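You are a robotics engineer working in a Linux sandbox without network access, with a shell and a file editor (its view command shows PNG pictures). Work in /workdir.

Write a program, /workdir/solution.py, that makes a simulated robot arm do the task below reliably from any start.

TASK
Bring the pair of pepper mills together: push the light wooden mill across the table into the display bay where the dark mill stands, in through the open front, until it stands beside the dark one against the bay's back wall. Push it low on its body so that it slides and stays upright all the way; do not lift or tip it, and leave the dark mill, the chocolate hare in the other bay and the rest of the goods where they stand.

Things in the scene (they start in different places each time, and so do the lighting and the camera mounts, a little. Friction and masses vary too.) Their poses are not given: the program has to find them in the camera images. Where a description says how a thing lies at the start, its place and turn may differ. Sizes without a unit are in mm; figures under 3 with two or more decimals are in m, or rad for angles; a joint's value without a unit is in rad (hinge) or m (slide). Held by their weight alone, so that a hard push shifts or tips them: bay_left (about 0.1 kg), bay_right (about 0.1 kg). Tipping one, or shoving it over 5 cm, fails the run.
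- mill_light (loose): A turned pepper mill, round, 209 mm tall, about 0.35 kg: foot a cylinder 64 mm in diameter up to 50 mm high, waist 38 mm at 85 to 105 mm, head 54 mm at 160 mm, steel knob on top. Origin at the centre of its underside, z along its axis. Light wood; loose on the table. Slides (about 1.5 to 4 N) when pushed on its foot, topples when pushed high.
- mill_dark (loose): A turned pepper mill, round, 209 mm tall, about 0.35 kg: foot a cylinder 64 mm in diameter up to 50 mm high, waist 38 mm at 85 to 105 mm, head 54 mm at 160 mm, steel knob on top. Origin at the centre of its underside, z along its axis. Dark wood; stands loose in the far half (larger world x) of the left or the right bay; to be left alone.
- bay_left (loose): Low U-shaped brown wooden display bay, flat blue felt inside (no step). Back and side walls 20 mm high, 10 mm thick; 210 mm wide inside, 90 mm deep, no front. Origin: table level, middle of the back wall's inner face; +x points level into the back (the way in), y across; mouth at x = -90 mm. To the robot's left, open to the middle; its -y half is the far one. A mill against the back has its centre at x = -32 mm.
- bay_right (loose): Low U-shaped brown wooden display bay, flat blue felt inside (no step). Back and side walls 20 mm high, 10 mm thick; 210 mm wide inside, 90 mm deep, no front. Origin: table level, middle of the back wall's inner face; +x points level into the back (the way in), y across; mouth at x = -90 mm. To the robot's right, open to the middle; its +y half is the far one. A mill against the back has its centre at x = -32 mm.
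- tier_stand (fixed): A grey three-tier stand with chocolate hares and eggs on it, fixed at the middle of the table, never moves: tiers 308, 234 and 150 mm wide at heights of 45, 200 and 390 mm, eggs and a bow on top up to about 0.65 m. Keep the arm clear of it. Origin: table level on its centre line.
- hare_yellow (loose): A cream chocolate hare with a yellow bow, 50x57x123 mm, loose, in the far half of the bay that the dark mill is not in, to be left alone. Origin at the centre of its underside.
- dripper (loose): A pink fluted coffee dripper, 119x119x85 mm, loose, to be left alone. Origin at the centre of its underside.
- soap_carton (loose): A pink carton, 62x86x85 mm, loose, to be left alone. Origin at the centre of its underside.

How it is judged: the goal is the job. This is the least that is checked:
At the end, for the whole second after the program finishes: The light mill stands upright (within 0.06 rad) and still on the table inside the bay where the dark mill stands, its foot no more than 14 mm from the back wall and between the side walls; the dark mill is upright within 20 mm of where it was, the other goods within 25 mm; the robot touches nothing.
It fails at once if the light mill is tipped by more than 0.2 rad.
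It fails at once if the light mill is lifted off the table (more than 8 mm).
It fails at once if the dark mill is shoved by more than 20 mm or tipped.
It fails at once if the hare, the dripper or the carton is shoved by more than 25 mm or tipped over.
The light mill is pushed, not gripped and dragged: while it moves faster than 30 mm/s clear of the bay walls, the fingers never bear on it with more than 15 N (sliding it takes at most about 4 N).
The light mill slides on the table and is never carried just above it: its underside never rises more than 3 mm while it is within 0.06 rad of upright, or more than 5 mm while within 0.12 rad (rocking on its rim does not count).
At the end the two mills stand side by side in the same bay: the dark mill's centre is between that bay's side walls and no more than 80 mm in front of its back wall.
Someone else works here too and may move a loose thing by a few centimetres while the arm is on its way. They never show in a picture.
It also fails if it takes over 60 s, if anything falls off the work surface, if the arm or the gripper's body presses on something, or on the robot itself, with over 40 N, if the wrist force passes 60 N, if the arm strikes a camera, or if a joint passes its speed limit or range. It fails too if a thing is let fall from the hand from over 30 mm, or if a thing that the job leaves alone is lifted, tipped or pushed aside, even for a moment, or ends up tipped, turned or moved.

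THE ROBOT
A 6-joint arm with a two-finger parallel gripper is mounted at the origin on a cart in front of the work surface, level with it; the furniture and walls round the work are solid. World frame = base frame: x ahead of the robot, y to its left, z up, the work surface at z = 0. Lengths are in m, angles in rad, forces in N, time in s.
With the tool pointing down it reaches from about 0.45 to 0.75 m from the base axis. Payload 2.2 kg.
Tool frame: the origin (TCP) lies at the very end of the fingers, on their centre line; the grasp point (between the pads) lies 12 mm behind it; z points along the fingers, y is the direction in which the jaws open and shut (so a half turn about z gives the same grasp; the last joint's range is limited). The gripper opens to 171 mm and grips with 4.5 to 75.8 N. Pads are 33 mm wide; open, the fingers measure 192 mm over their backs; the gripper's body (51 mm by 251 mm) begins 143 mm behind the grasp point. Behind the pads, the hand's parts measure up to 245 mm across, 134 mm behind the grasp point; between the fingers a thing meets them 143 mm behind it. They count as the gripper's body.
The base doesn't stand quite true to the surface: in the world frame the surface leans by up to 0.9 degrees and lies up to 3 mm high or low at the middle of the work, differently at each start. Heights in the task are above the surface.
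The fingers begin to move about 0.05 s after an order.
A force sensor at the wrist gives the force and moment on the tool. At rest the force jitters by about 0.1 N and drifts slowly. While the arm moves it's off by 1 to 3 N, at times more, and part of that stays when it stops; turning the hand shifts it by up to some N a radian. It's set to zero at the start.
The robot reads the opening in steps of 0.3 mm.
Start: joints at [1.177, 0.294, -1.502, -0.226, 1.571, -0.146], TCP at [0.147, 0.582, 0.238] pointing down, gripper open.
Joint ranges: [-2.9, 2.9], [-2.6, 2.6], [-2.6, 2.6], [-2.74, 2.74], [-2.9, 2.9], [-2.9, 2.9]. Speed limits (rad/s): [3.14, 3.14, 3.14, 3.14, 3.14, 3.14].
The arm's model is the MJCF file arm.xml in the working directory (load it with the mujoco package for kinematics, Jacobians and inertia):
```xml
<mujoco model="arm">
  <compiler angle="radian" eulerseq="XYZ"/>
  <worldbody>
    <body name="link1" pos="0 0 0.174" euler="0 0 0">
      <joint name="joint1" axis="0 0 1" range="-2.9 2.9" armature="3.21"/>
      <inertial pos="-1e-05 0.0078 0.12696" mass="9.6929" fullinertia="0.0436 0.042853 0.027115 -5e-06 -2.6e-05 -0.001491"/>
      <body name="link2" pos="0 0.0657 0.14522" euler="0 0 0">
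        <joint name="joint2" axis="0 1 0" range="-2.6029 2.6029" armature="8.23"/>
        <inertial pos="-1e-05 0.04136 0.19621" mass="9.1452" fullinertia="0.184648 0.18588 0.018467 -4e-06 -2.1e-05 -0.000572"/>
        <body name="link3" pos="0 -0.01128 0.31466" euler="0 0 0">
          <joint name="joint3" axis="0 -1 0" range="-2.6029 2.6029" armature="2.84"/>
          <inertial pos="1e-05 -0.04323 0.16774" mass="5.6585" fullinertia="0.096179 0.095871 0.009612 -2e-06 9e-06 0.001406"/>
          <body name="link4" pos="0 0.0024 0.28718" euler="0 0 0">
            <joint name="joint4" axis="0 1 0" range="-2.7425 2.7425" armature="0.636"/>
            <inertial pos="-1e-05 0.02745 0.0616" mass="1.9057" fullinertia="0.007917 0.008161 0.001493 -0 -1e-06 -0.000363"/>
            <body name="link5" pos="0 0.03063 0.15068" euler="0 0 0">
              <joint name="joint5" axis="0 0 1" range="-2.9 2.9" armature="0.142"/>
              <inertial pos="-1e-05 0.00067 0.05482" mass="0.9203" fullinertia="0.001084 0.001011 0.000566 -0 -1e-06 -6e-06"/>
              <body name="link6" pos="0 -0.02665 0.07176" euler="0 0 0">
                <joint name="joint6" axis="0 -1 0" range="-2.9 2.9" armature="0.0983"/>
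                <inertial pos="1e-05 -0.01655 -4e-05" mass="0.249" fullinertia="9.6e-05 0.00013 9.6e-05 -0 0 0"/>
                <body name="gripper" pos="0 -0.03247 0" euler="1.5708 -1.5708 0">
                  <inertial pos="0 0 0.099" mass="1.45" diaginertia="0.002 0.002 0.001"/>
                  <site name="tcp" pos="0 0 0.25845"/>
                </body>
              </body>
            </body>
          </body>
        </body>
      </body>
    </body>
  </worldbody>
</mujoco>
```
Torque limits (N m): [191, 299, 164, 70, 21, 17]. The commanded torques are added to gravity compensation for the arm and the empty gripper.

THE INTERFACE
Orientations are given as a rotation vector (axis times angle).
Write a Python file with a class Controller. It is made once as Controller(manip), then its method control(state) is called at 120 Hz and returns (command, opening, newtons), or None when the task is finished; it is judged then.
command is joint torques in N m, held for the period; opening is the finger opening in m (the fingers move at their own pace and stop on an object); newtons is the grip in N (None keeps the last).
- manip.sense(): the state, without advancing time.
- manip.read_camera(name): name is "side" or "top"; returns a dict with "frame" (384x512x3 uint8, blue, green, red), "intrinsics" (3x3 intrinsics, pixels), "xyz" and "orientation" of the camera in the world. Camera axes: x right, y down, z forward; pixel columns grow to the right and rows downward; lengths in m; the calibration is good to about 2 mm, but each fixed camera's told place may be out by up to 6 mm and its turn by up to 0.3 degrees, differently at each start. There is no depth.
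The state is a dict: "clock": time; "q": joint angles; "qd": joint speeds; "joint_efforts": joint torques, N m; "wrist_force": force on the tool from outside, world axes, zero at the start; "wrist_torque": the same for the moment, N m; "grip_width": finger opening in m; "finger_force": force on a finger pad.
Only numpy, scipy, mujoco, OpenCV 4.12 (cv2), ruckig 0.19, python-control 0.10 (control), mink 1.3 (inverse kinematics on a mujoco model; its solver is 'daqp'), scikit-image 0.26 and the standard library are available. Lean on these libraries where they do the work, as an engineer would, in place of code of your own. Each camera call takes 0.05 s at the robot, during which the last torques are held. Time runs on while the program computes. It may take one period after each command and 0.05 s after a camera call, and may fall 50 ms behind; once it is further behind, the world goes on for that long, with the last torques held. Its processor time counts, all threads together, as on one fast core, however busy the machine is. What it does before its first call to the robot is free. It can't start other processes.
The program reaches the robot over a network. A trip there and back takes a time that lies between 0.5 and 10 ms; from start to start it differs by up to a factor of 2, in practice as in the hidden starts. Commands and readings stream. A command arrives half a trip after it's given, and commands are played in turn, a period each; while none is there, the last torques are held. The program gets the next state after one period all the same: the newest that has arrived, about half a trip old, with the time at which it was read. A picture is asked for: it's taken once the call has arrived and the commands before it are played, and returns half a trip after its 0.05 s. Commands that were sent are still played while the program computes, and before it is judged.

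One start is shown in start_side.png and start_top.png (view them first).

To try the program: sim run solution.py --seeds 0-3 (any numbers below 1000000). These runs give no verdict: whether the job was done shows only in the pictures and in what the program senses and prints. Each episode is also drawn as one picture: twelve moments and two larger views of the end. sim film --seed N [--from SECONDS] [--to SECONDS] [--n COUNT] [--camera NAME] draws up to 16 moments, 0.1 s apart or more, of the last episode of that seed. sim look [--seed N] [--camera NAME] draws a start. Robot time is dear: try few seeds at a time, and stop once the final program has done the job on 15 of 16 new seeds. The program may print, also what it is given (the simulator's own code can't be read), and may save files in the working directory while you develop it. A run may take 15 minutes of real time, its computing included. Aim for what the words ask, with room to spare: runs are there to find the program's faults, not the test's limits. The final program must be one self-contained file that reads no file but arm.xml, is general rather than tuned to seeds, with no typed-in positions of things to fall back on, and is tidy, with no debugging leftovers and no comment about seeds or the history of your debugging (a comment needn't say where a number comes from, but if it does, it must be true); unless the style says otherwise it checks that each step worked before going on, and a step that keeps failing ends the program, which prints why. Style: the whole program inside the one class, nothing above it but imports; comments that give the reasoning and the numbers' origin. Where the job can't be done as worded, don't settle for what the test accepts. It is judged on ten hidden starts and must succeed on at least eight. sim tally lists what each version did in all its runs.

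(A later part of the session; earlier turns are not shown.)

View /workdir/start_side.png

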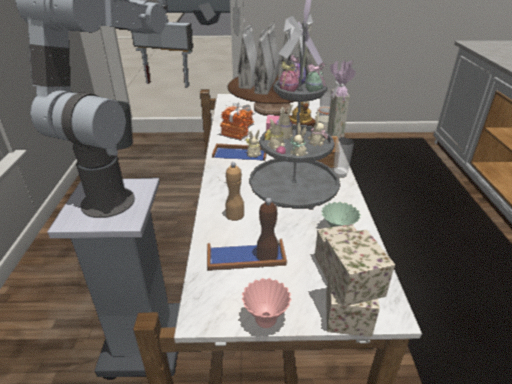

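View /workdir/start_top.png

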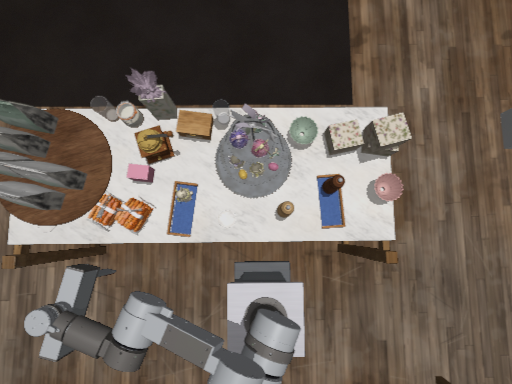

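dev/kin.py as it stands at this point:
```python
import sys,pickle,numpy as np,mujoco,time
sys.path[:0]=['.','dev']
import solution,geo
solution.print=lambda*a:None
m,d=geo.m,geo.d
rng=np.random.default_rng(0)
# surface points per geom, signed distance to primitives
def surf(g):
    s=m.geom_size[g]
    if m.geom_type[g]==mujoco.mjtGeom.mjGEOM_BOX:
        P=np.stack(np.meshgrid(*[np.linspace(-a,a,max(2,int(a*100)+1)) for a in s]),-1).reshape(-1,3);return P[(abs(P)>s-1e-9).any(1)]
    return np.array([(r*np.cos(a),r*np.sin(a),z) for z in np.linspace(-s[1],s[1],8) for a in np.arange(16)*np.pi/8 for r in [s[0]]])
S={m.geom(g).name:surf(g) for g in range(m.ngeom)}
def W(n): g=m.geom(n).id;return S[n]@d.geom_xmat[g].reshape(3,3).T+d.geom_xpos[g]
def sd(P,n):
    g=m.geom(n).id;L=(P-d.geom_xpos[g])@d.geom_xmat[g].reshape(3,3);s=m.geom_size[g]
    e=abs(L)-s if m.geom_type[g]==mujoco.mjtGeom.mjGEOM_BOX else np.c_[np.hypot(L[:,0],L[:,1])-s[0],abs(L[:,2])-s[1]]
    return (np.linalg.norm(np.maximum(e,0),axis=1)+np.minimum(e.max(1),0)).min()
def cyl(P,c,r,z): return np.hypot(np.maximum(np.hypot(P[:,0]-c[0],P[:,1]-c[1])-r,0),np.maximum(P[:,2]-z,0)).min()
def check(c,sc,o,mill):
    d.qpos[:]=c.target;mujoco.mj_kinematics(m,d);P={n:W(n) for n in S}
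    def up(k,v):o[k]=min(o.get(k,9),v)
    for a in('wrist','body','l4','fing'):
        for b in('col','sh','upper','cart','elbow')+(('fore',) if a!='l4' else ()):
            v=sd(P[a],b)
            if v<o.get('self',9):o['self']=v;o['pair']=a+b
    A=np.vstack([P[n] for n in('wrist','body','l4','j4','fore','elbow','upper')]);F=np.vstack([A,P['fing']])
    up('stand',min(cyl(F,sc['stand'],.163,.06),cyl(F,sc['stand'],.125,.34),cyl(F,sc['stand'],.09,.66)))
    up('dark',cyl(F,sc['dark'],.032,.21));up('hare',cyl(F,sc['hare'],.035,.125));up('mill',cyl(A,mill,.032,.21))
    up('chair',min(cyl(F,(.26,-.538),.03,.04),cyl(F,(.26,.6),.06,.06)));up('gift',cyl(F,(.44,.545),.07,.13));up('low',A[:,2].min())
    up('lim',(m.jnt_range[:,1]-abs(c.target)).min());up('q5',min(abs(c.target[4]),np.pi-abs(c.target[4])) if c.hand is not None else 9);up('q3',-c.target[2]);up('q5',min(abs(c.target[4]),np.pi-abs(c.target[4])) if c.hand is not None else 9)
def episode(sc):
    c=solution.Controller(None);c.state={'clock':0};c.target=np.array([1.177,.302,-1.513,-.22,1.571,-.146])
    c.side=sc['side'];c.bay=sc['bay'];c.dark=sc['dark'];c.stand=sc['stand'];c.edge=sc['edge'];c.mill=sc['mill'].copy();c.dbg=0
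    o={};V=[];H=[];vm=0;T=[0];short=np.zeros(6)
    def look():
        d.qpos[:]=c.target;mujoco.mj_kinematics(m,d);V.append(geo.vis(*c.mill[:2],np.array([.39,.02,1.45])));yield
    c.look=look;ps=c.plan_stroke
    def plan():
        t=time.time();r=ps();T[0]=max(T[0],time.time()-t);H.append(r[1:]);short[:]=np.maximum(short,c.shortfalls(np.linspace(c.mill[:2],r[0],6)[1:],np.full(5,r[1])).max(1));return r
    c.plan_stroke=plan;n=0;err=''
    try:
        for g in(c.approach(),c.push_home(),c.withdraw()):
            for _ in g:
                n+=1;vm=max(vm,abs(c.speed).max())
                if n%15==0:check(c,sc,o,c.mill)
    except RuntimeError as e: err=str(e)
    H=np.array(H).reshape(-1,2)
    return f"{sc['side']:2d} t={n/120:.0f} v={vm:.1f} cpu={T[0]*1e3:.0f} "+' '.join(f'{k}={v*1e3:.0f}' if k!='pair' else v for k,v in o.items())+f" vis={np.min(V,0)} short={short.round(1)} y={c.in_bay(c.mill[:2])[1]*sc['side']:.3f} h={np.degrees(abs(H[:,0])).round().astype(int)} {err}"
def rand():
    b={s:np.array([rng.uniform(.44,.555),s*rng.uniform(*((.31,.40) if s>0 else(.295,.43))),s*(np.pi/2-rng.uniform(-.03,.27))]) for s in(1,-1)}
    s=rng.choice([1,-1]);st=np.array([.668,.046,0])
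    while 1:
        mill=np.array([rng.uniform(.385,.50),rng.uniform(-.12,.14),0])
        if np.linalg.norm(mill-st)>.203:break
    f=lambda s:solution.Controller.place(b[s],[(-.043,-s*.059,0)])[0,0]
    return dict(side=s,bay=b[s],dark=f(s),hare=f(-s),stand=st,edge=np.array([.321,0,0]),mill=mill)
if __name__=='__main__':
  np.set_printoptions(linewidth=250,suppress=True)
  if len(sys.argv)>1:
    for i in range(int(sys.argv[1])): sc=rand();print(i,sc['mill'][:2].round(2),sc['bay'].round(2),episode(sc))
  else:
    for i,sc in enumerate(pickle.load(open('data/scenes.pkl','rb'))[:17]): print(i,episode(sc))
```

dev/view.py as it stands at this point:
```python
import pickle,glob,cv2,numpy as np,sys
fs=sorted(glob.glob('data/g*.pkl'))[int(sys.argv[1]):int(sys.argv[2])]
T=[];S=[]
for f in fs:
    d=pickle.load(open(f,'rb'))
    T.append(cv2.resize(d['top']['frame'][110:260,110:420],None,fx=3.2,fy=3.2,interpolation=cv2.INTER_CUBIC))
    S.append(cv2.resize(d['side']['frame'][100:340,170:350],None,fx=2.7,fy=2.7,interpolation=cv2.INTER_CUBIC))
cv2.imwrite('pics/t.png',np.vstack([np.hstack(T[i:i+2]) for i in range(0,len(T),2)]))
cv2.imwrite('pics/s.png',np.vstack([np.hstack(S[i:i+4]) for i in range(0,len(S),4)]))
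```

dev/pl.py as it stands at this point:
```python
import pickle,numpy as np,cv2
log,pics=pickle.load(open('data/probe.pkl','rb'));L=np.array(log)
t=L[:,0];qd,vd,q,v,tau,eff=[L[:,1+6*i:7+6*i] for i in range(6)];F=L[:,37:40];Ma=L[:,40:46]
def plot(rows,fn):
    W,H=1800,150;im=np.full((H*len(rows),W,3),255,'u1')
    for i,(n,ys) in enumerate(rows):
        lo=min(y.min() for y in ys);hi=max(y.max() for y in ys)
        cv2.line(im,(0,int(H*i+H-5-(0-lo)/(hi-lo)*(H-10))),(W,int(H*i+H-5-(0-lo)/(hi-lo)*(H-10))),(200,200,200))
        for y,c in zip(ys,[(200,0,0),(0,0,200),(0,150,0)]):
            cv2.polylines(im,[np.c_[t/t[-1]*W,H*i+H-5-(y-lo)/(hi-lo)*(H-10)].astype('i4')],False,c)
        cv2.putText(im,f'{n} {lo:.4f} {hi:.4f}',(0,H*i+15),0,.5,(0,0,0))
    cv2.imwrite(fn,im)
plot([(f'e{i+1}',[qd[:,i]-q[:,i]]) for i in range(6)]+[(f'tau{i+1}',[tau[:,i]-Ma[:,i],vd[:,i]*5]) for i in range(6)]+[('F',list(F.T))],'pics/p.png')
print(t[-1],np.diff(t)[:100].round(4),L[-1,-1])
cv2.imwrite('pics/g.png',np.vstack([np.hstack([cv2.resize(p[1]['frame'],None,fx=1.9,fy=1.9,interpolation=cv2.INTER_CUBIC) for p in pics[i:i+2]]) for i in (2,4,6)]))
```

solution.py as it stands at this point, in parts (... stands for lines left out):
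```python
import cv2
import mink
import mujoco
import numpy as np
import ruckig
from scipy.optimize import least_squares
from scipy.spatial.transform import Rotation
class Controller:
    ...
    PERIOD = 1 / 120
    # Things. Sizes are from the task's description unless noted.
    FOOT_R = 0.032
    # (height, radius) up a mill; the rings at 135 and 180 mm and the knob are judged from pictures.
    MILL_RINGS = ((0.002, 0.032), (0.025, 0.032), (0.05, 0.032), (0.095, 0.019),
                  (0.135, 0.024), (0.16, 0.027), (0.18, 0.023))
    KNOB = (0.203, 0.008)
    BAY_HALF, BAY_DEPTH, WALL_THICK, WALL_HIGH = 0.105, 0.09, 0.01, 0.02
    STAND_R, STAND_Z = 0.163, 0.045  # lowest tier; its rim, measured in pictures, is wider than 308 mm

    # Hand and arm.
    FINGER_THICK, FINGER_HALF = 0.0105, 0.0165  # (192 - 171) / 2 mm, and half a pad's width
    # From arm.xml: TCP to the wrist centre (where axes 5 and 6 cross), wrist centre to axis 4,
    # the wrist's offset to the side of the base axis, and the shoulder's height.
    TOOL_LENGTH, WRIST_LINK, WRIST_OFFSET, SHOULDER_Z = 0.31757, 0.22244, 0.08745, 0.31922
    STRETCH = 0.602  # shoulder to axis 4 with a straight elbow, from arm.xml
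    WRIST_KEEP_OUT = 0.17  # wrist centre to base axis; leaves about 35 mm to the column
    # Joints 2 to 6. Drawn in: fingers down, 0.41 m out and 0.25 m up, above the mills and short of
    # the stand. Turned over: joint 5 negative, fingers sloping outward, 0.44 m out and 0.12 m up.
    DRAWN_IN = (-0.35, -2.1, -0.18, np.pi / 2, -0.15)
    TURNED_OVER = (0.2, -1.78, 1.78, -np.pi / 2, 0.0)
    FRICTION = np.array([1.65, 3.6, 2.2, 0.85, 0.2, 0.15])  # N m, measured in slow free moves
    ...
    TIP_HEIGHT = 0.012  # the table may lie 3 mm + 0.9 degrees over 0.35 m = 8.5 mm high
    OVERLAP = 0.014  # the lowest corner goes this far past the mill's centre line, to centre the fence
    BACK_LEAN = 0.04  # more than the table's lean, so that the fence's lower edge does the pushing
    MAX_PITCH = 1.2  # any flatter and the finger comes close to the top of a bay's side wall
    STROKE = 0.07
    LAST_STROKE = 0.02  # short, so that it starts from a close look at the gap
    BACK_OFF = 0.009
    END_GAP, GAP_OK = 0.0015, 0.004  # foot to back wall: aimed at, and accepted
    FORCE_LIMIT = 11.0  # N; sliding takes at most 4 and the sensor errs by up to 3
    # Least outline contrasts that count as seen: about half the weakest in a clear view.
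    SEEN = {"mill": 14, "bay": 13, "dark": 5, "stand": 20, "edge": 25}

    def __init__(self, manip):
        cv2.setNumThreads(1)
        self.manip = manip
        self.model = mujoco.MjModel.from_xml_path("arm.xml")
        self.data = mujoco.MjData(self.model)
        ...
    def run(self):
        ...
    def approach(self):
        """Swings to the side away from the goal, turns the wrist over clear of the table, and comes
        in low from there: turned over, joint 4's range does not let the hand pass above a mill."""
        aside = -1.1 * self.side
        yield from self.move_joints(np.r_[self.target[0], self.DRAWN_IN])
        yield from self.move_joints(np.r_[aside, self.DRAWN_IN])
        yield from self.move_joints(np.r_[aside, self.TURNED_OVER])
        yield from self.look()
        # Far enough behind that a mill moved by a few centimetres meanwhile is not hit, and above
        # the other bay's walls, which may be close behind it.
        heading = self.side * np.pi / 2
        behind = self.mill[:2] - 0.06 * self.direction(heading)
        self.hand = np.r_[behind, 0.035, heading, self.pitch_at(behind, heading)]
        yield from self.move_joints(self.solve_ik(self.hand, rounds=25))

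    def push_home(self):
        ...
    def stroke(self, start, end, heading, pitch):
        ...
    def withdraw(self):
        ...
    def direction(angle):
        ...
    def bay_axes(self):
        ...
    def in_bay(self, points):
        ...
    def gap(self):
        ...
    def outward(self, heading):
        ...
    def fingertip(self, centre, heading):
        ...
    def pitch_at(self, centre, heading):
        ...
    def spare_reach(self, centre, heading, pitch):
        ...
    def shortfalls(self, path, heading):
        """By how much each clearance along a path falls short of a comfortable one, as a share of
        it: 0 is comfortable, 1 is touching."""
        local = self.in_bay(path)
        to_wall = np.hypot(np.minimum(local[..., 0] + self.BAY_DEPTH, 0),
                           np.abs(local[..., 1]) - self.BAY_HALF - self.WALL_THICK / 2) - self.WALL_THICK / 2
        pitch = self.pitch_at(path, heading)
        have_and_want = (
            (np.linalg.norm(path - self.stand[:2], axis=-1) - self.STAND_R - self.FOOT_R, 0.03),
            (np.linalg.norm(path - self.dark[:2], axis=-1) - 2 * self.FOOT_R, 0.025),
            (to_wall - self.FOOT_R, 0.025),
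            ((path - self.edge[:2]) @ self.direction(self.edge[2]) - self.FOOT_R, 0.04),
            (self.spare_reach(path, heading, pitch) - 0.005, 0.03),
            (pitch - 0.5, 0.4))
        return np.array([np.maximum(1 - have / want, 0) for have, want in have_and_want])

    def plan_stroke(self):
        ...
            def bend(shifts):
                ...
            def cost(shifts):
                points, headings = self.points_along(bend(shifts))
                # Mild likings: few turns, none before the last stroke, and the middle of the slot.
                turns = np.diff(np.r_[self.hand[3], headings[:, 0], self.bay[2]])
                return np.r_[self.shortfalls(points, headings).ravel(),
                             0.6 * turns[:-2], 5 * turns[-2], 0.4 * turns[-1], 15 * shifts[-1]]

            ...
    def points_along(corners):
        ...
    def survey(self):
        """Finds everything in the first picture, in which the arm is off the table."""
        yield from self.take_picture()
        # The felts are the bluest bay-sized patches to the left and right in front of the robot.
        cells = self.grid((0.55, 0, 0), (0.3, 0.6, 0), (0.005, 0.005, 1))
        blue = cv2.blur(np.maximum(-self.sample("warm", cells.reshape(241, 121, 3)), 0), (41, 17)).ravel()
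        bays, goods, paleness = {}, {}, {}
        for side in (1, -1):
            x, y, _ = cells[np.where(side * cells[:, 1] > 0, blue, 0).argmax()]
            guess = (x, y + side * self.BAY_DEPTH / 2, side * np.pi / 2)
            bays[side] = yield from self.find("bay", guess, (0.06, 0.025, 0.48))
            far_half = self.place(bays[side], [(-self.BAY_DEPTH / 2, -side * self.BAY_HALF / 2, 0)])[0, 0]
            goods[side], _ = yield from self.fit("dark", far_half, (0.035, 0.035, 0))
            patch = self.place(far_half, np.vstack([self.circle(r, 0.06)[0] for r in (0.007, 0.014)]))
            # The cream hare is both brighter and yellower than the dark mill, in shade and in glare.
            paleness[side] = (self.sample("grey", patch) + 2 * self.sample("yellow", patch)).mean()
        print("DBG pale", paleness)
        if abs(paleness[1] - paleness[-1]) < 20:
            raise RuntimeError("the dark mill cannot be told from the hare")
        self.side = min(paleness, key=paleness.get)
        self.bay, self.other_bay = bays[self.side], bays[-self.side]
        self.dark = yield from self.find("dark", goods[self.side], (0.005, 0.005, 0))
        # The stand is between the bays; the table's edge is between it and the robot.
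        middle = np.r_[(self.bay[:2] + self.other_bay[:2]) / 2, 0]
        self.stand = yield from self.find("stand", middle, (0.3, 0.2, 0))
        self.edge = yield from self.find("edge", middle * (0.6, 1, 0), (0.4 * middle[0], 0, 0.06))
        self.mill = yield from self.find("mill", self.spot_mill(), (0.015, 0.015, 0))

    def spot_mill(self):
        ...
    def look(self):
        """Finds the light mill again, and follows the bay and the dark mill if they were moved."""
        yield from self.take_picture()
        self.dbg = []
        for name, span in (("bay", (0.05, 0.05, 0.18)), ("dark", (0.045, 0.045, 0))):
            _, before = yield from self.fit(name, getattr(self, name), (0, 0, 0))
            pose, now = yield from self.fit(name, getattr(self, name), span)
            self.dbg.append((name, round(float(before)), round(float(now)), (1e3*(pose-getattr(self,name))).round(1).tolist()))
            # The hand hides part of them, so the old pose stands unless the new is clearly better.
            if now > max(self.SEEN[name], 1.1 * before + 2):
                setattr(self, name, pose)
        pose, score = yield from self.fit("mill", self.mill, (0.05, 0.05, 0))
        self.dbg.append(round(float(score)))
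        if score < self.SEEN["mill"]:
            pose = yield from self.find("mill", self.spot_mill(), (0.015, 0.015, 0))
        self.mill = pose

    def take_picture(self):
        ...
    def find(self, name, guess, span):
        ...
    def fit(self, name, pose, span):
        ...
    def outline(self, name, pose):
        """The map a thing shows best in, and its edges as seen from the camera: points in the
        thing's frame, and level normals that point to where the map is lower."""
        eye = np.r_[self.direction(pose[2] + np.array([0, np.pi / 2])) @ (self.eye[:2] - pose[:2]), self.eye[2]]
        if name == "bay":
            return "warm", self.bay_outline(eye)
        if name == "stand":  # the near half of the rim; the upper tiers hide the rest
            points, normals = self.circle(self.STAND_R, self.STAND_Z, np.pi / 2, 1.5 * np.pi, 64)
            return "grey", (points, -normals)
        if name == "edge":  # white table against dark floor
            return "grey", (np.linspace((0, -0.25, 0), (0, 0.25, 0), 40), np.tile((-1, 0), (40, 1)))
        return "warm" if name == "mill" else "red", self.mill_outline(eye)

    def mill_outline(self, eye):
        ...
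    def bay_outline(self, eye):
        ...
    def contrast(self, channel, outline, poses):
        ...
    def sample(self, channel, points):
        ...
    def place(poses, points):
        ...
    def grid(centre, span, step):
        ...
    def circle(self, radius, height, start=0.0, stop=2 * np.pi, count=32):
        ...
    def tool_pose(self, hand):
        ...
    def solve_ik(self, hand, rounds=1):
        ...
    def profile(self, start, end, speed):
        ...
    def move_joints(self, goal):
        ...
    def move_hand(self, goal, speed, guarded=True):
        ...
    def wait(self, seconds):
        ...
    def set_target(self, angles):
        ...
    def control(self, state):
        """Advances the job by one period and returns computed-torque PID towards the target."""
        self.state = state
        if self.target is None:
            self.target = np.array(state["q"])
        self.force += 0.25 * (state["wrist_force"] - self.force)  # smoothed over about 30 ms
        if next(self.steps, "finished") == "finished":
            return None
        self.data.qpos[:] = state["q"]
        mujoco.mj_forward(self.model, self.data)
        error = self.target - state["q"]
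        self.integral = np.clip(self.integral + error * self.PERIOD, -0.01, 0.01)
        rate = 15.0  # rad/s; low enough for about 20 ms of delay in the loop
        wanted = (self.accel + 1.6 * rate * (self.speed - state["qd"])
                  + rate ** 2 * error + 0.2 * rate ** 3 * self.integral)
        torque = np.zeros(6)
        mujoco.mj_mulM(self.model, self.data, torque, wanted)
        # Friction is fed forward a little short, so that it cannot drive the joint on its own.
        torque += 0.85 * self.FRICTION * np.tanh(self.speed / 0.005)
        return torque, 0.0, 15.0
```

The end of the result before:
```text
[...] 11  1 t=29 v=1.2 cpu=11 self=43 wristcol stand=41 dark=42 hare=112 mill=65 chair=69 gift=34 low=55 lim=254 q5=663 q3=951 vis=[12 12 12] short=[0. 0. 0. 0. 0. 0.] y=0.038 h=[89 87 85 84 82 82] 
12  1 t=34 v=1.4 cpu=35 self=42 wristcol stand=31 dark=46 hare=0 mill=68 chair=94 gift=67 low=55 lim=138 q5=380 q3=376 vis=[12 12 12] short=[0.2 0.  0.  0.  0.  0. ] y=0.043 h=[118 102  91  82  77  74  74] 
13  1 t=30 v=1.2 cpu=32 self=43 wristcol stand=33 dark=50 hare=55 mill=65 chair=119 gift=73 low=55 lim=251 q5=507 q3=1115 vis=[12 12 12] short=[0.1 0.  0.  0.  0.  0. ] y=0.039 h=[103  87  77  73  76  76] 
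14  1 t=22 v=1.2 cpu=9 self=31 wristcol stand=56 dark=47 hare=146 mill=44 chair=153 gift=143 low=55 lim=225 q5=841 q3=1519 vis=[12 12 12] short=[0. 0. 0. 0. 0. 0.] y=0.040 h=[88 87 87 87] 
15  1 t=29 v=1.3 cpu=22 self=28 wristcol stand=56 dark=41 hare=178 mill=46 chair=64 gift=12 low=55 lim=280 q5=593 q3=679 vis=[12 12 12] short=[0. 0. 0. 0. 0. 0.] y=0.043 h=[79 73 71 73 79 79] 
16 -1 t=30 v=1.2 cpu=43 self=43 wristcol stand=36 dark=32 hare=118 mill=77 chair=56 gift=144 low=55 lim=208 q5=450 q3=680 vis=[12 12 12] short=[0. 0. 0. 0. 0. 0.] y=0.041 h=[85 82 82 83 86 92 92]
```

```bash
cd /workdir; python - <<'E'
s=open('solution.py').read()
def rep(a,b):
    global s
    assert s.count(a)==1,a
    s=s.replace(a,b)
rep('''        have_and_want = (
''','''        forward, outward = self.direction(heading), self.outward(heading)
        # The fingers' outermost point, where they wait 20 mm behind the foot.
        tip = self.fingertip(path, heading) - 0.02 * forward
        point = tip + self.FINGER_HALF * np.cos(pitch)[..., None] * outward
        # The hare, measured from the front of the gripper's body as seen from above.
        setback = self.BODY_START * np.sin(pitch) - self.BODY_HALF[0] * np.cos(pitch)
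        hare = self.hare[:2] - tip + setback[..., None] * outward
        to_hare = np.hypot(np.maximum((hare * outward).sum(axis=-1), 0),
                           np.maximum(np.abs((hare * forward).sum(axis=-1)) - self.BODY_HALF[1], 0))
        have_and_want = (
            (np.linalg.norm(point - self.stand[:2], axis=-1) - self.STAND_R - self.FINGER_THICK, 0.025),
            (to_hare - self.HARE_R, 0.03),
''')
rep('''    STAND_R, STAND_Z''','''    HARE_R = 0.032  # a little over half of its 57 mm
    STAND_R, STAND_Z''')
rep('''    # From arm.xml: TCP''','''    BODY_START, BODY_HALF = 0.146, (0.0255, 0.1255)  # the hand's parts begin 134 + 12 mm behind the TCP
    # From arm.xml: TCP''')
rep('''                turns = np.diff(np.r_[self.hand[3], headings[:, 0], self.bay[2]])''','''                # Ending straight across the table keeps the body's front end short of the goods
                # behind the bay.
                turns = np.diff(np.r_[self.hand[3], headings[:, 0], self.side * np.pi / 2])''')
rep("0.4 * turns[-1]","1.0 * turns[-1]")
rep('''        self.hand = np.r_[behind, 0.035''','''        # The fingers reach as far out as a mill's foot would: keep that 30 mm off the stand.
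        off_stand = self.fingertip(behind, heading) - self.stand[:2]
        behind += off_stand * max(0, (self.STAND_R + 0.05) / np.linalg.norm(off_stand) - 1)
        self.hand = np.r_[behind, 0.035''')
rep("The fingers reach as far out as a mill's foot would: keep that 30 mm off the stand.","Also keep the TCP 50 mm from the stand, which leaves the fingers' corners about 35 mm.")
rep('''bays, goods, paleness = {}, {}, {}''','''bays, far_half, paleness = {}, {}, {}''')
rep('''far_half = self.place''','''far_half[side] = self.place''')
rep('''            goods[side], _ = yield from self.fit("dark", far_half, (0.035, 0.035, 0))
''','')
rep("self.place(far_half, ","self.place(far_half[side], ")
rep('''goods[self.side], (0.005, 0.005, 0))
''','''far_half[self.side], (0.04, 0.04, 0))
        self.hare = yield from self.find("hare", far_half[-self.side], (0.04, 0.04, 0))
''')
rep('''("dark", (0.045, 0.045, 0))):''','''("dark", (0.045, 0.045, 0)), ("hare", (0.045, 0.045, 0))):''')
rep('''follows the bay and the dark mill if they were moved''','''follows the bay, the dark mill and the hare if they were moved''')
rep('''        if name == "edge":''','''        if name == "hare":  # round enough from above
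            return "yellow", self.circle(0.026, 0.05)
        if name == "edge":''')
rep('"dark": 5,','"dark": 5, "hare": 12,')
open('solution.py','w').write(s)
k=open('dev/kin.py').read().replace("c.dark=sc['dark'];","c.dark=sc['dark'];c.hare=sc['hare'];").replace("np.zeros(6)","np.zeros(8)")
open('dev/kin.py','w').write(k)
E
cat > dev/see.py <<'E'
import sys,pickle,glob,numpy as np
sys.path[:0]=['.']
import solution
np.set_printoptions(precision=3,suppress=True,linewidth=200)
out=[];solution.print=lambda*a:out.append(a)
shots=[pickle.load(open(f,'rb'))['top'] for f in sorted(glob.glob('data/g*.pkl'))]+[pickle.load(open('data/probe.pkl','rb'))[1][k][1] for k in(1,7)]
S=[]
for sh in shots:
    class M: read_camera=lambda s,n:sh
    c=solution.Controller(M());out.clear();n=sum(1 for _ in c.survey())
    b=c.other_bay;h=c.direction(b[2]+np.array([0,np.pi/2]))@(c.hare-b)[:2]
    print(n,c.side,[(a[1],a[3]) if len(a)>2 else np.round(list(a[1].values())).tolist() for a in out],h,c.stand[:2],c.edge[0].round(3),c.mill[:2])
    S.append({k:getattr(c,k) for k in 'side mill bay dark hare stand edge'.split()})
pickle.dump(S,open('data/scenes.pkl','wb'))
E
export OMP_NUM_THREADS=1; python dev/see.py; python dev/kin.py > /tmp/a & python dev/kin.py 45 >/tmp/b; wait; cat /tmp/a /tmp/b
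```

```text
125 1 [('bay', 40), ('bay', 41), [46.0, 170.0], ('dark', 18), ('hare', 19), ('stand', 47), ('edge', 58), ('mill', 37)] [-0.058  0.059] [0.663 0.053] 0.317 [ 0.445 -0.007]
125 -1 [('bay', 44), ('bay', 39), [169.0, 62.0], ('dark', 20), ('hare', 20), ('stand', 40), ('edge', 58), ('mill', 35)] [-0.049 -0.06 ] [0.672 0.047] 0.326 [ 0.464 -0.029]
126 -1 [('bay', 44), ('bay', 38), [183.0, 63.0], ('dark', 22), ('hare', 21), ('stand', 41), ('edge', 57), ('mill', 38)] [-0.047 -0.058] [0.671 0.045] 0.324 [0.428 0.014]
125 -1 [('bay', 44), ('bay', 38), [178.0, 50.0], ('dark', 20), ('hare', 22), ('stand', 44), ('edge', 58), ('mill', 34)] [-0.043 -0.064] [0.666 0.04 ] 0.321 [0.431 0.057]
125 1 [('bay', 42), ('bay', 44), [55.0, 190.0], ('dark', 24), ('hare', 18), ('stand', 47), ('edge', 58), ('mill', 37)] [-0.045  0.059] [0.662 0.046] 0.315 [ 0.442 -0.083]
125 -1 [('bay', 46), ('bay', 40), [199.0, 45.0], ('dark', 18), ('hare', 23), ('stand', 46), ('edge', 58), ('mill', 33)] [-0.065 -0.055] [0.667 0.044] 0.32 [0.429 0.063]
125 -1 [('bay', 45), ('bay', 39), [176.0, 82.0], ('dark', 13), ('hare', 19), ('stand', 46), ('edge', 56), ('mill', 31)] [-0.061 -0.061] [0.669 0.043] 0.321 [0.418 0.1  ]
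125 1 [('bay', 41), ('bay', 44), [57.0, 199.0], ('dark', 25), ('hare', 22), ('stand', 48), ('edge', 58), ('mill', 34)] [-0.052  0.057] [0.669 0.046] 0.324 [0.451 0.019]
126 1 [('bay', 39), ('bay', 41), [83.0, 187.0], ('dark', 15), ('hare', 20), ('stand', 42), ('edge', 56), ('mill', 33)] [-0.055  0.058] [0.668 0.048] 0.321 [ 0.432 -0.038]
126 -1 [('bay', 48), ('bay', 41), [199.0, 53.0], ('dark', 23), ('hare', 22), ('stand', 48), ('edge', 58), ('mill', 38)] [-0.044 -0.057] [0.667 0.043] 0.32 [0.423 0.009]
125 1 [('bay', 40), ('bay', 41), [53.0, 193.0], ('dark', 24), ('hare', 20), ('stand', 43), ('edge', 54), ('mill', 38)] [-0.056  0.052] [0.659 0.044] 0.314 [0.423 0.073]
125 1 [('bay', 40), ('bay', 45), [45.0, 174.0], ('dark', 23), ('hare', 20), ('stand', 43), ('edge', 58), ('mill', 36)] [-0.044  0.062] [0.675 0.047] 0.328 [0.445 0.035]
125 1 [('bay', 41), ('bay', 44), [50.0, 192.0], ('dark', 21), ('hare', 21), ('stand', 48), ('edge', 58), ('mill', 30)] [-0.045  0.054] [0.667 0.049] 0.322 [ 0.481 -0.069]
125 1 [('bay', 37), ('bay', 40), [79.0, 192.0], ('dark', 16), ('hare', 17), ('stand', 43), ('edge', 56), ('mill', 33)] [-0.054  0.052] [0.671 0.047] 0.325 [ 0.461 -0.027]
125 1 [('bay', 39), ('bay', 42), [68.0, 191.0], ('dark', 20), ('hare', 16), ('stand', 45), ('edge', 58), ('mill', 37)] [-0.054  0.054] [0.666 0.052] 0.319 [0.419 0.113]
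126 1 [('bay', 39), ('bay', 40), [80.0, 186.0], ('dark', 18), ('hare', 16), ('stand', 45), ('edge', 56), ('mill', 27)] [-0.039  0.063] [0.667 0.049] 0.32 [0.416 0.064]
126 -1 [('bay', 44), ('bay', 25), [200.0, 99.0], ('dark', 10), ('hare', 21), ('stand', 42), ('edge', 56), ('mill', 34)] [-0.043 -0.063] [0.665 0.039] 0.319 [0.442 0.001]
126 -1 [('bay', 39), ('bay', 25), [202.0, 101.0], ('dark', 10), ('hare', 21), ('stand', 42), ('edge', 46), ('mill', 34)] [-0.043 -0.063] [0.665 0.039] 0.319 [0.442 0.001]
0  1 t=30 v=1.2 cpu=45 self=38 wristcol stand=33 dark=51 hare=107 mill=62 chair=109 gift=53 low=55 lim=254 q5=582 q3=851 vis=[12 12 12] short=[0.  0.  0.  0.  0.1 0.  0.  0. ] y=0.028 h=[97 84 69 66 73 73] 
1 -1 t=24 v=1.4 cpu=36 self=46 wristcol stand=32 dark=32 hare=129 mill=81 chair=142 gift=146 low=55 lim=220 q5=462 q3=1460 vis=[12 12 12] short=[0.3 0.  0.1 0.  0.  0.  0.  0. ] y=0.029 h=[75 73 86 99 99] 
2 -1 t=27 v=1.3 cpu=29 self=42 wristcol stand=52 dark=41 hare=129 mill=68 chair=92 gift=148 low=55 lim=161 q5=402 q3=768 vis=[12 12 12] short=[0. 0. 0. 0. 0. 0. 0. 0.] y=0.042 h=[80 75 74 77 85 85] 
3 -1 t=30 v=1.2 cpu=24 self=39 wristcol stand=44 dark=44 hare=69 mill=73 chair=61 gift=140 low=55 lim=183 q5=424 q3=699 vis=[12 12 12] short=[0. 0. 0. 0. 0. 0. 0. 0.] y=0.039 h=[89 88 88 88 89 89 89] 
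4  1 t=33 v=1.2 cpu=34 self=39 wristcol stand=34 dark=46 hare=98 mill=56 chair=129 gift=84 low=55 lim=267 q5=508 q3=1339 vis=[12 12 12] short=[0. 0. 0. 0. 0. 0. 0. 0.] y=0.044 h=[94 91 83 74 73 81 81] 
5 -1 t=27 v=1.2 cpu=13 self=42 wristcol stand=45 dark=47 hare=102 mill=70 chair=136 gift=140 low=55 lim=194 q5=435 q3=1351 vis=[12 12 12] short=[0. 0. 0. 0. 0. 0. 0. 0.] y=0.037 h=[91 91 92 91 90 90] 
6 -1 t=29 v=1.2 cpu=16 self=37 wristcol stand=46 dark=47 hare=117 mill=68 chair=135 gift=135 low=55 lim=222 q5=463 q3=1357 vis=[12 12 12] short=[0. 0. 0. 0. 0. 0. 0. 0.] y=0.038 h=[83 78 76 77 80 86 86] 
7  1 t=29 v=1.2 cpu=16 self=45 wristcol stand=30 dark=34 hare=55 mill=66 chair=124 gift=97 low=55 lim=249 q5=713 q3=1519 vis=[12 12 12] short=[0.3 0.  0.2 0.  0.  0.  0.  0. ] y=0.038 h=[96 87 88 91 91 91] 
8  1 t=30 v=1.2 cpu=12 self=41 wristcol stand=37 dark=36 hare=137 mill=58 chair=140 gift=101 low=55 lim=280 q5=542 q3=1519 vis=[12 12 12] short=[0. 0. 0. 0. 0. 0. 0. 0.] y=0.041 h=[86 83 83 84 88 88] 
9 -1 t=31 v=1.4 cpu=30 self=38 wristcol stand=52 dark=41 hare=149 mill=63 chair=71 gift=150 low=55 lim=138 q5=380 q3=675 vis=[12 12 12] short=[0.  0.  0.  0.  0.  0.  0.1 0. ] y=0.042 h=[78 71 70 73 81 90 90] 
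10  1 t=23 v=1.2 cpu=9 self=39 wristcol stand=43 dark=35 hare=87 mill=51 chair=153 gift=145 low=55 lim=244 q5=900 q3=1519 vis=[12 12 12] short=[0. 0. 0. 0. 0. 0. 0. 0.] y=0.040 h=[89 89 90 90] 
11  1 t=29 v=1.2 cpu=13 self=41 wristcol stand=39 dark=39 hare=114 mill=65 chair=87 gift=48 low=55 lim=247 q5=767 q3=1223 vis=[12 12 12] short=[0. 0. 0. 0. 0. 0. 0. 0.] y=0.039 h=[86 84 83 85 88 88] 
12  1 t=34 v=1.2 cpu=37 self=40 wristcol stand=29 dark=41 hare=18 mill=68 chair=123 gift=91 low=55 lim=153 q5=395 q3=742 vis=[12 12 12] short=[0.3 0.  0.2 0.  0.  0.  0.  0. ] y=0.044 h=[114 100  87  80  79  85  85] 
13  1 t=30 v=1.2 cpu=26 self=41 wristcol stand=33 dark=51 hare=59 mill=65 chair=133 gift=86 low=55 lim=245 q5=501 q3=1344 vis=[12 12 12] short=[0.1 0.  0.1 0.  0.  0.  0.  0. ] y=0.044 h=[104  86  75  73  81  81] 
14  1 t=22 v=1.2 cpu=9 self=30 wristcol stand=57 dark=47 hare=136 mill=43 chair=153 gift=146 low=55 lim=208 q5=879 q3=1519 vis=[12 12 12] short=[0. 0. 0. 0. 0. 0. 0. 0.] y=0.041 h=[87 86 88 88] 
15  1 t=29 v=1.3 cpu=23 self=24 wristcol stand=57 dark=39 hare=188 mill=46 chair=75 gift=23 low=55 lim=236 q5=594 q3=973 vis=[12 12 12] short=[0. 0. 0. 0. 0. 0. 0. 0.] y=0.043 h=[77 70 69 73 83 83] 
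16 -1 t=30 v=1.2 cpu=26 self=43 wristcol stand=36 dark=32 hare=116 mill=78 chair=56 gift=145 low=55 lim=215 q5=457 q3=681 vis=[12 12 12] short=[0. 0. 0. 0. 0. 0. 0. 0.] y=0.040 h=[84 82 82 83 87 92 92] 
0 [0.39 0.1 ] [ 0.44 -0.4  -1.33] -1 t=33 v=1.2 cpu=48 self=35 wristcol stand=71 dark=34 hare=143 mill=48 chair=52 gift=147 low=55 lim=147 q5=389 q3=686 vis=[12 12 10] short=[0.  0.  0.  0.  0.  0.1 0.  0. ] y=0.039 h=[80 85 88 91 92 92 91 91] 
1 [ 0.43 -0.11] [ 0.54 -0.37 -1.51] -1 t=24 v=1.8 cpu=51 self=40 wristcol stand=46 dark=52 hare=90 mill=58 chair=62 gift=151 low=55 lim=129 q5=371 q3=656 vis=[12 12 12] short=[0.  0.  0.  0.  0.  0.  0.1 0. ] y=0.046 h=[69 70 76 84 84] 
2 [0.46 0.05] [ 0.51 -0.35 -1.3 ] -1 t=31 v=1.2 cpu=32 self=48 wristcol stand=14 dark=30 hare=55 mill=81 chair=127 gift=129 low=55 lim=243 q5=485 q3=1469 vis=[12 12 12] short=[1.  0.  0.6 0.  0.  0.  0.  0. ] y=0.040 h=[ 98  79  75  84 102  96  96] 
3 [0.44 0.11] [ 0.52 -0.37 -1.51] -1 t=32 v=1.2 cpu=29 self=41 wristcol stand=36 dark=44 hare=98 mill=81 chair=99 gift=125 low=55 lim=238 q5=480 q3=995 vis=[12 12 12] short=[0. 0. 0. 0. 0. 0. 0. 0.] y=0.040 h=[89 85 82 82 82 84 88 88] 
4 [ 0.49 -0.06] [ 0.48 -0.38 -1.5 ] -1 t=33 v=1.2 cpu=36 self=42 wristcol stand=0 dark=52 hare=111 mill=75 chair=78 gift=152 low=55 lim=145 q5=386 q3=663 vis=[12 12 12] short=[0.8 0.  0.4 0.  0.  0.  0.1 0. ] y=0.048 h=[ 68 145 108  89  86  86] 
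5 [ 0.39 -0.03] [0.51 0.32 1.35]  1 t=31 v=1.2 cpu=17 self=30 wristsh stand=55 dark=42 hare=155 mill=45 chair=145 gift=107 low=55 lim=174 q5=416 q3=1519 vis=[12 12 12] short=[0.  0.  0.  0.  0.  0.  0.  0.1] y=0.041 h=[81 74 72 75 84 84] 
6 [0.4  0.03] [ 0.47 -0.3  -1.48] -1 t=27 v=1.2 cpu=12 self=38 wristcol stand=75 dark=43 hare=95 mill=48 chair=143 gift=156 low=55 lim=163 q5=405 q3=1324 vis=[12 12 12] short=[0. 0. 0. 0. 0. 0. 0. 0.] y=0.040 h=[85 83 82 84 88 88] 
7 [0.46 0.12] [0.47 0.37 1.54]  1 t=27 v=1.2 cpu=15 self=42 wristcol stand=29 dark=30 hare=164 mill=77 chair=153 gift=132 low=55 lim=327 q5=1037 q3=1519 vis=[12 12 12] short=[0.3 0.  0.  0.1 0.  0.  0.  0. ] y=0.035 h=[ 82  89 116 104 104] 
8 [0.44 0.08] [ 0.49 -0.38 -1.3 ] -1 t=29 v=1.2 cpu=14 self=41 wristcol stand=40 dark=34 hare=108 mill=78 chair=78 gift=136 low=55 lim=194 q5=435 q3=917 vis=[12 12 12] short=[0. 0. 0. 0. 0. 0. 0. 0.] y=0.039 h=[90 89 89 89 89 90 90] 
9 [ 0.49 -0.09] [ 0.49 -0.39 -1.39] -1 t=32 v=1.4 cpu=24 self=43 wristcol stand=0 dark=42 hare=112 mill=76 chair=66 gift=149 low=55 lim=140 q5=382 q3=674 vis=[12 12 12] short=[0.3 0.  0.  0.  0.  0.  0.  0. ] y=0.043 h=[ 63 136 111  96  89  89] 
10 [0.4  0.13] [ 0.44 -0.41 -1.31] -1 t=36 v=1.2 cpu=29 self=39 wristcol stand=69 dark=33 hare=132 mill=52 chair=47 gift=132 low=55 lim=151 q5=393 q3=681 vis=[12 12 12] short=[0. 0. 0. 0. 0. 0. 0. 0.] y=0.039 h=[90 90 90 90 91 91 91 92 92] 
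11 [0.42 0.02] [ 0.47 -0.4  -1.32] -1 t=30 v=1.2 cpu=22 self=38 wristcol stand=58 dark=35 hare=178 mill=61 chair=55 gift=151 low=55 lim=164 q5=405 q3=682 vis=[12 12 12] short=[0. 0. 0. 0. 0. 0. 0. 0.] y=0.039 h=[89 89 89 89 89 90 90] 
12 [0.39 0.08] [ 0.52 -0.38 -1.59] -1 t=31 v=1.2 cpu=30 self=41 wristcol stand=69 dark=49 hare=153 mill=46 chair=87 gift=152 low=55 lim=138 q5=379 q3=759 vis=[12 12 12] short=[0.  0.  0.  0.  0.  0.1 0.  0. ] y=0.040 h=[78 73 72 73 78 86 86] 
13 [0.43 0.13] [ 0.54 -0.3  -1.5 ] -1 t=30 v=1.2 cpu=27 self=39 wristcol stand=37 dark=46 hare=103 mill=81 chair=131 gift=119 low=55 lim=235 q5=477 q3=1274 vis=[12 12 12] short=[0. 0. 0. 0. 0. 0. 0. 0.] y=0.041 h=[87 83 78 76 79 86 86] 
14 [0.45 0.02] [ 0.54 -0.33 -1.56] -1 t=27 v=1.2 cpu=17 self=52 wristcol stand=28 dark=43 hare=100 mill=81 chair=140 gift=139 low=55 lim=192 q5=433 q3=1313 vis=[12 12 12] short=[0.4 0.  0.3 0.  0.  0.  0.  0. ] y=0.038 h=[84 73 72 82 89 89] 
15 [0.45 0.03] [0.53 0.36 1.51]  1 t=27 v=1.2 cpu=14 self=48 wristcol stand=31 dark=49 hare=120 mill=65 chair=111 gift=64 low=55 lim=270 q5=768 q3=1266 vis=[12 12 12] short=[0.3 0.  0.2 0.  0.  0.  0.  0. ] y=0.042 h=[90 79 77 83 83] 
16 [ 0.48 -0.12] [ 0.54 -0.3  -1.35] -1 t=21 v=1.2 cpu=9 self=46 wristcol stand=33 dark=38 hare=133 mill=81 chair=142 gift=144 low=55 lim=265 q5=507 q3=1338 vis=[12 12 12] short=[0. 0. 0. 0. 0. 0. 0. 0.] y=0.040 h=[79 82 87 87] 
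17 [0.4 0.1] [0.48 0.32 1.41]  1 t=23 v=1.2 cpu=12 self=18 wristcol stand=75 dark=46 hare=117 mill=29 chair=145 gift=123 low=55 lim=162 q5=713 q3=1519 vis=[12 12 12] short=[0. 0. 0. 0. 0. 0. 0. 0.] y=0.043 h=[79 76 83 83] 
18 [0.42 0.1 ] [0.45 0.34 1.47]  1 t=23 v=1.2 cpu=9 self=39 wristcol stand=56 dark=38 hare=155 mill=40 chair=147 gift=144 low=55 lim=240 q5=863 q3=1519 vis=[12 12 12] short=[0. 0. 0. 0. 0. 0. 0. 0.] y=0.038 h=[93 94 92 92] 
19 [0.46 0.13] [0.54 0.36 1.5 ]  1 t=23 v=1.3 cpu=15 self=42 wristcol stand=33 dark=38 hare=167 mill=77 chair=126 gift=68 low=55 lim=329 q5=651 q3=1209 vis=[12 12 12] short=[0.2 0.  0.  0.  0.  0.  0.  0. ] y=0.033 h=[73 71 86 86] 
20 [ 0.4  -0.02] [0.55 0.38 1.34]  1 t=33 v=1.2 cpu=29 self=29 wristsh stand=46 dark=40 hare=85 mill=51 chair=93 gift=40 low=55 lim=228 q5=470 q3=1135 vis=[12 12 12] short=[0. 0. 0. 0. 0. 0. 0. 0.] y=0.041 h=[79 72 69 70 75 85 85] 
21 [0.4  0.14] [ 0.46 -0.37 -1.44] -1 t=33 v=1.2 cpu=16 self=35 wristcol stand=72 dark=40 hare=151 mill=51 chair=91 gift=135 low=55 lim=161 q5=403 q3=965 vis=[12 12 12] short=[0. 0. 0. 0. 0. 0. 0. 0.] y=0.039 h=[88 87 86 86 86 87 89 89] 
22 [ 0.46 -0.07] [ 0.55 -0.37 -1.5 ] -1 t=24 v=1.2 cpu=25 self=42 wristcol stand=38 dark=46 hare=103 mill=81 chair=92 gift=152 low=55 lim=201 q5=443 q3=774 vis=[12 12 12] short=[0. 0. 0. 0. 0. 0. 0. 0.] y=0.040 h=[77 77 79 86 86] 
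23 [ 0.41 -0.02] [0.51 0.36 1.31]  1 t=31 v=1.2 cpu=13 self=35 wristsh stand=56 dark=38 hare=83 mill=53 chair=106 gift=75 low=55 lim=231 q5=472 q3=1351 vis=[12 12 12] short=[0. 0. 0. 0. 0. 0. 0. 0.] y=0.040 h=[83 79 78 81 86 86] 
24 [0.47 0.12] [ 0.49 -0.41 -1.46] -1 t=34 v=1.2 cpu=27 self=43 wristcol stand=19 dark=39 hare=34 mill=81 chair=57 gift=115 low=55 lim=191 q5=432 q3=707 vis=[12 12 12] short=[0.8 0.  0.5 0.  0.  0.  0.  0. ] y=0.039 h=[112  92  89  90  90  90  90  90] 
25 [0.4  0.06] [ 0.54 -0.38 -1.45] -1 t=31 v=1.2 cpu=26 self=38 wristcol stand=64 dark=44 hare=81 mill=55 chair=83 gift=153 low=55 lim=141 q5=383 q3=673 vis=[12 12 12] short=[0.  0.  0.  0.  0.  0.  0.1 0. ] y=0.040 h=[80 74 71 73 77 86 86] 
26 [0.41 0.09] [0.48 0.37 1.46]  1 t=26 v=1.2 cpu=11 self=32 wristsh stand=69 dark=43 hare=163 mill=37 chair=105 gift=92 low=55 lim=334 q5=737 q3=1396 vis=[12 12 12] short=[0. 0. 0. 0. 0. 0. 0. 0.] y=0.040 h=[85 82 83 87 87] 
27 [0.46 0.12] [ 0.55 -0.4  -1.46] -1 t=35 v=1.3 cpu=41 self=38 wristcol stand=30 dark=43 hare=91 mill=79 chair=76 gift=118 low=55 lim=157 q5=399 q3=673 vis=[12 12 12] short=[0.3 0.  0.2 0.  0.  0.  0.1 0. ] y=0.041 h=[105  90  80  74  74  79  88  88] 
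28 [0.43 0.11] [0.45 0.39 1.49]  1 t=25 v=1.2 cpu=12 self=41 wristcol stand=38 dark=37 hare=133 mill=51 chair=110 gift=119 low=55 lim=248 q5=824 q3=1519 vis=[12 12 12] short=[0. 0. 0. 0. 0. 0. 0. 0.] y=0.037 h=[96 98 98 93 93] 
29 [ 0.41 -0.03] [0.45 0.37 1.36]  1 t=32 v=1.2 cpu=14 self=35 wristcol stand=62 dark=36 hare=142 mill=56 chair=109 gift=118 low=55 lim=204 q5=485 q3=1519 vis=[12 12 12] short=[0. 0. 0. 0. 0. 0. 0. 0.] y=0.039 h=[91 91 91 91 91 90 90] 
30 [0.4  0.06] [0.49 0.36 1.57]  1 t=26 v=1.2 cpu=21 self=23 wristsh stand=70 dark=50 hare=103 mill=38 chair=117 gift=92 low=55 lim=364 q5=714 q3=1411 vis=[12 12 12] short=[0. 0. 0. 0. 0. 0. 0. 0.] y=0.041 h=[80 76 78 85 85] 
31 [0.44 0.08] [ 0.49 -0.43 -1.31] -1 t=32 v=1.2 cpu=29 self=41 wristcol stand=37 dark=33 hare=135 mill=81 chair=45 gift=133 low=55 lim=208 q5=450 q3=684 vis=[12 12 12] short=[0. 0. 0. 0. 0. 0. 0. 0.] y=0.039 h=[91 89 89 89 90 91 92 92] 
32 [ 0.4  -0.02] [ 0.52 -0.33 -1.37] -1 t=27 v=1.5 cpu=24 self=17 wristsh stand=81 dark=43 hare=178 mill=47 chair=50 gift=156 low=55 lim=129 q5=371 q3=780 vis=[12 12 12] short=[0. 0. 0. 0. 0. 0. 0. 0.] y=0.042 h=[76 70 69 74 84 84] 
33 [ 0.45 -0.11] [ 0.49 -0.37 -1.56] -1 t=23 v=1.2 cpu=11 self=43 wristcol stand=42 dark=43 hare=72 mill=74 chair=95 gift=148 low=55 lim=218 q5=460 q3=1083 vis=[12 12 12] short=[0. 0. 0. 0. 0. 0. 0. 0.] y=0.039 h=[91 91 91 90 90] 
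34 [ 0.4  -0.02] [0.52 0.36 1.35]  1 t=31 v=1.2 cpu=14 self=31 wristsh stand=53 dark=41 hare=144 mill=51 chair=108 gift=67 low=55 lim=229 q5=471 q3=1307 vis=[12 12 12] short=[0. 0. 0. 0. 0. 0. 0. 0.] y=0.041 h=[80 75 74 77 85 85] 
35 [0.41 0.1 ] [0.53 0.35 1.42]  1 t=26 v=1.6 cpu=26 self=26 wristcol stand=69 dark=52 hare=116 mill=33 chair=102 gift=65 low=55 lim=278 q5=539 q3=1080 vis=[12 12 12] short=[0. 0. 0. 0. 0. 0. 0. 0.] y=0.046 h=[73 66 68 79 79] 
36 [ 0.46 -0.03] [ 0.45 -0.39 -1.5 ] -1 t=29 v=1.4 cpu=21 self=44 wristcol stand=27 dark=31 hare=112 mill=81 chair=98 gift=147 low=55 lim=200 q5=441 q3=1345 vis=[12 12 12] short=[0.4 0.  0.2 0.  0.  0.  0.  0. ] y=0.036 h=[ 76  72 118 118 102 102] 
37 [ 0.45 -0.06] [0.48 0.39 1.54]  1 t=32 v=1.2 cpu=31 self=42 wristcol stand=36 dark=43 hare=67 mill=60 chair=96 gift=83 low=55 lim=250 q5=560 q3=1397 vis=[12 12 12] short=[0. 0. 0. 0. 0. 0. 0. 0.] y=0.039 h=[94 93 92 91 90 90 90] 
38 [0.41 0.03] [0.5  0.31 1.39]  1 t=26 v=1.2 cpu=11 self=32 wristsh stand=55 dark=43 hare=160 mill=53 chair=153 gift=120 low=55 lim=272 q5=732 q3=1519 vis=[12 12 12] short=[0. 0. 0. 0. 0. 0. 0. 0.] y=0.041 h=[81 76 78 85 85] 
39 [ 0.4  -0.04] [0.49 0.4  1.32]  1 t=34 v=1.2 cpu=15 self=36 wristcol stand=62 dark=37 hare=100 mill=52 chair=77 gift=69 low=55 lim=197 q5=438 q3=1239 vis=[12 12 12] short=[0. 0. 0. 0. 0. 0. 0. 0.] y=0.040 h=[86 83 82 83 85 88 88] 
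40 [ 0.41 -0.1 ] [ 0.47 -0.41 -1.43] -1 t=25 v=1.2 cpu=19 self=33 wristcol stand=61 dark=39 hare=175 mill=46 chair=56 gift=156 low=55 lim=164 q5=406 q3=678 vis=[12 12 12] short=[0. 0. 0. 0. 0. 0. 0. 0.] y=0.040 h=[88 87 88 90 90] 
41 [ 0.43 -0.06] [0.44 0.36 1.54]  1 t=32 v=1.2 cpu=15 self=40 wristcol stand=50 dark=41 hare=133 mill=56 chair=131 gift=135 low=55 lim=268 q5=509 q3=1519 vis=[12 12 12] short=[0. 0. 0. 0. 0. 0. 0. 0.] y=0.039 h=[93 95 96 96 94 92 92] 
42 [ 0.39 -0.07] [ 0.45 -0.34 -1.44] -1 t=24 v=1.2 cpu=15 self=18 wristsh stand=81 dark=40 hare=176 mill=34 chair=111 gift=156 low=55 lim=144 q5=386 q3=1076 vis=[12 12 12] short=[0.  0.  0.  0.  0.  0.1 0.  0. ] y=0.039 h=[84 85 86 89 89] 
43 [0.46 0.12] [0.55 0.32 1.35]  1 t=23 v=1.4 cpu=18 self=43 wristcol stand=26 dark=34 hare=146 mill=78 chair=127 gift=74 low=55 lim=326 q5=668 q3=1194 vis=[12 12 12] short=[0.5 0.  0.3 0.  0.  0.  0.  0. ] y=0.029 h=[76 70 78 78] 
44 [ 0.49 -0.1 ] [ 0.45 -0.35 -1.48] -1 t=30 v=1.7 cpu=28 self=39 wristcol stand=0 dark=50 hare=54 mill=68 chair=78 gift=148 low=55 lim=130 q5=371 q3=276 vis=[12 12 12] short=[0.3 0.  0.  0.  0.  0.  0.  0. ] y=0.045 h=[148  99  85  84  84]
```

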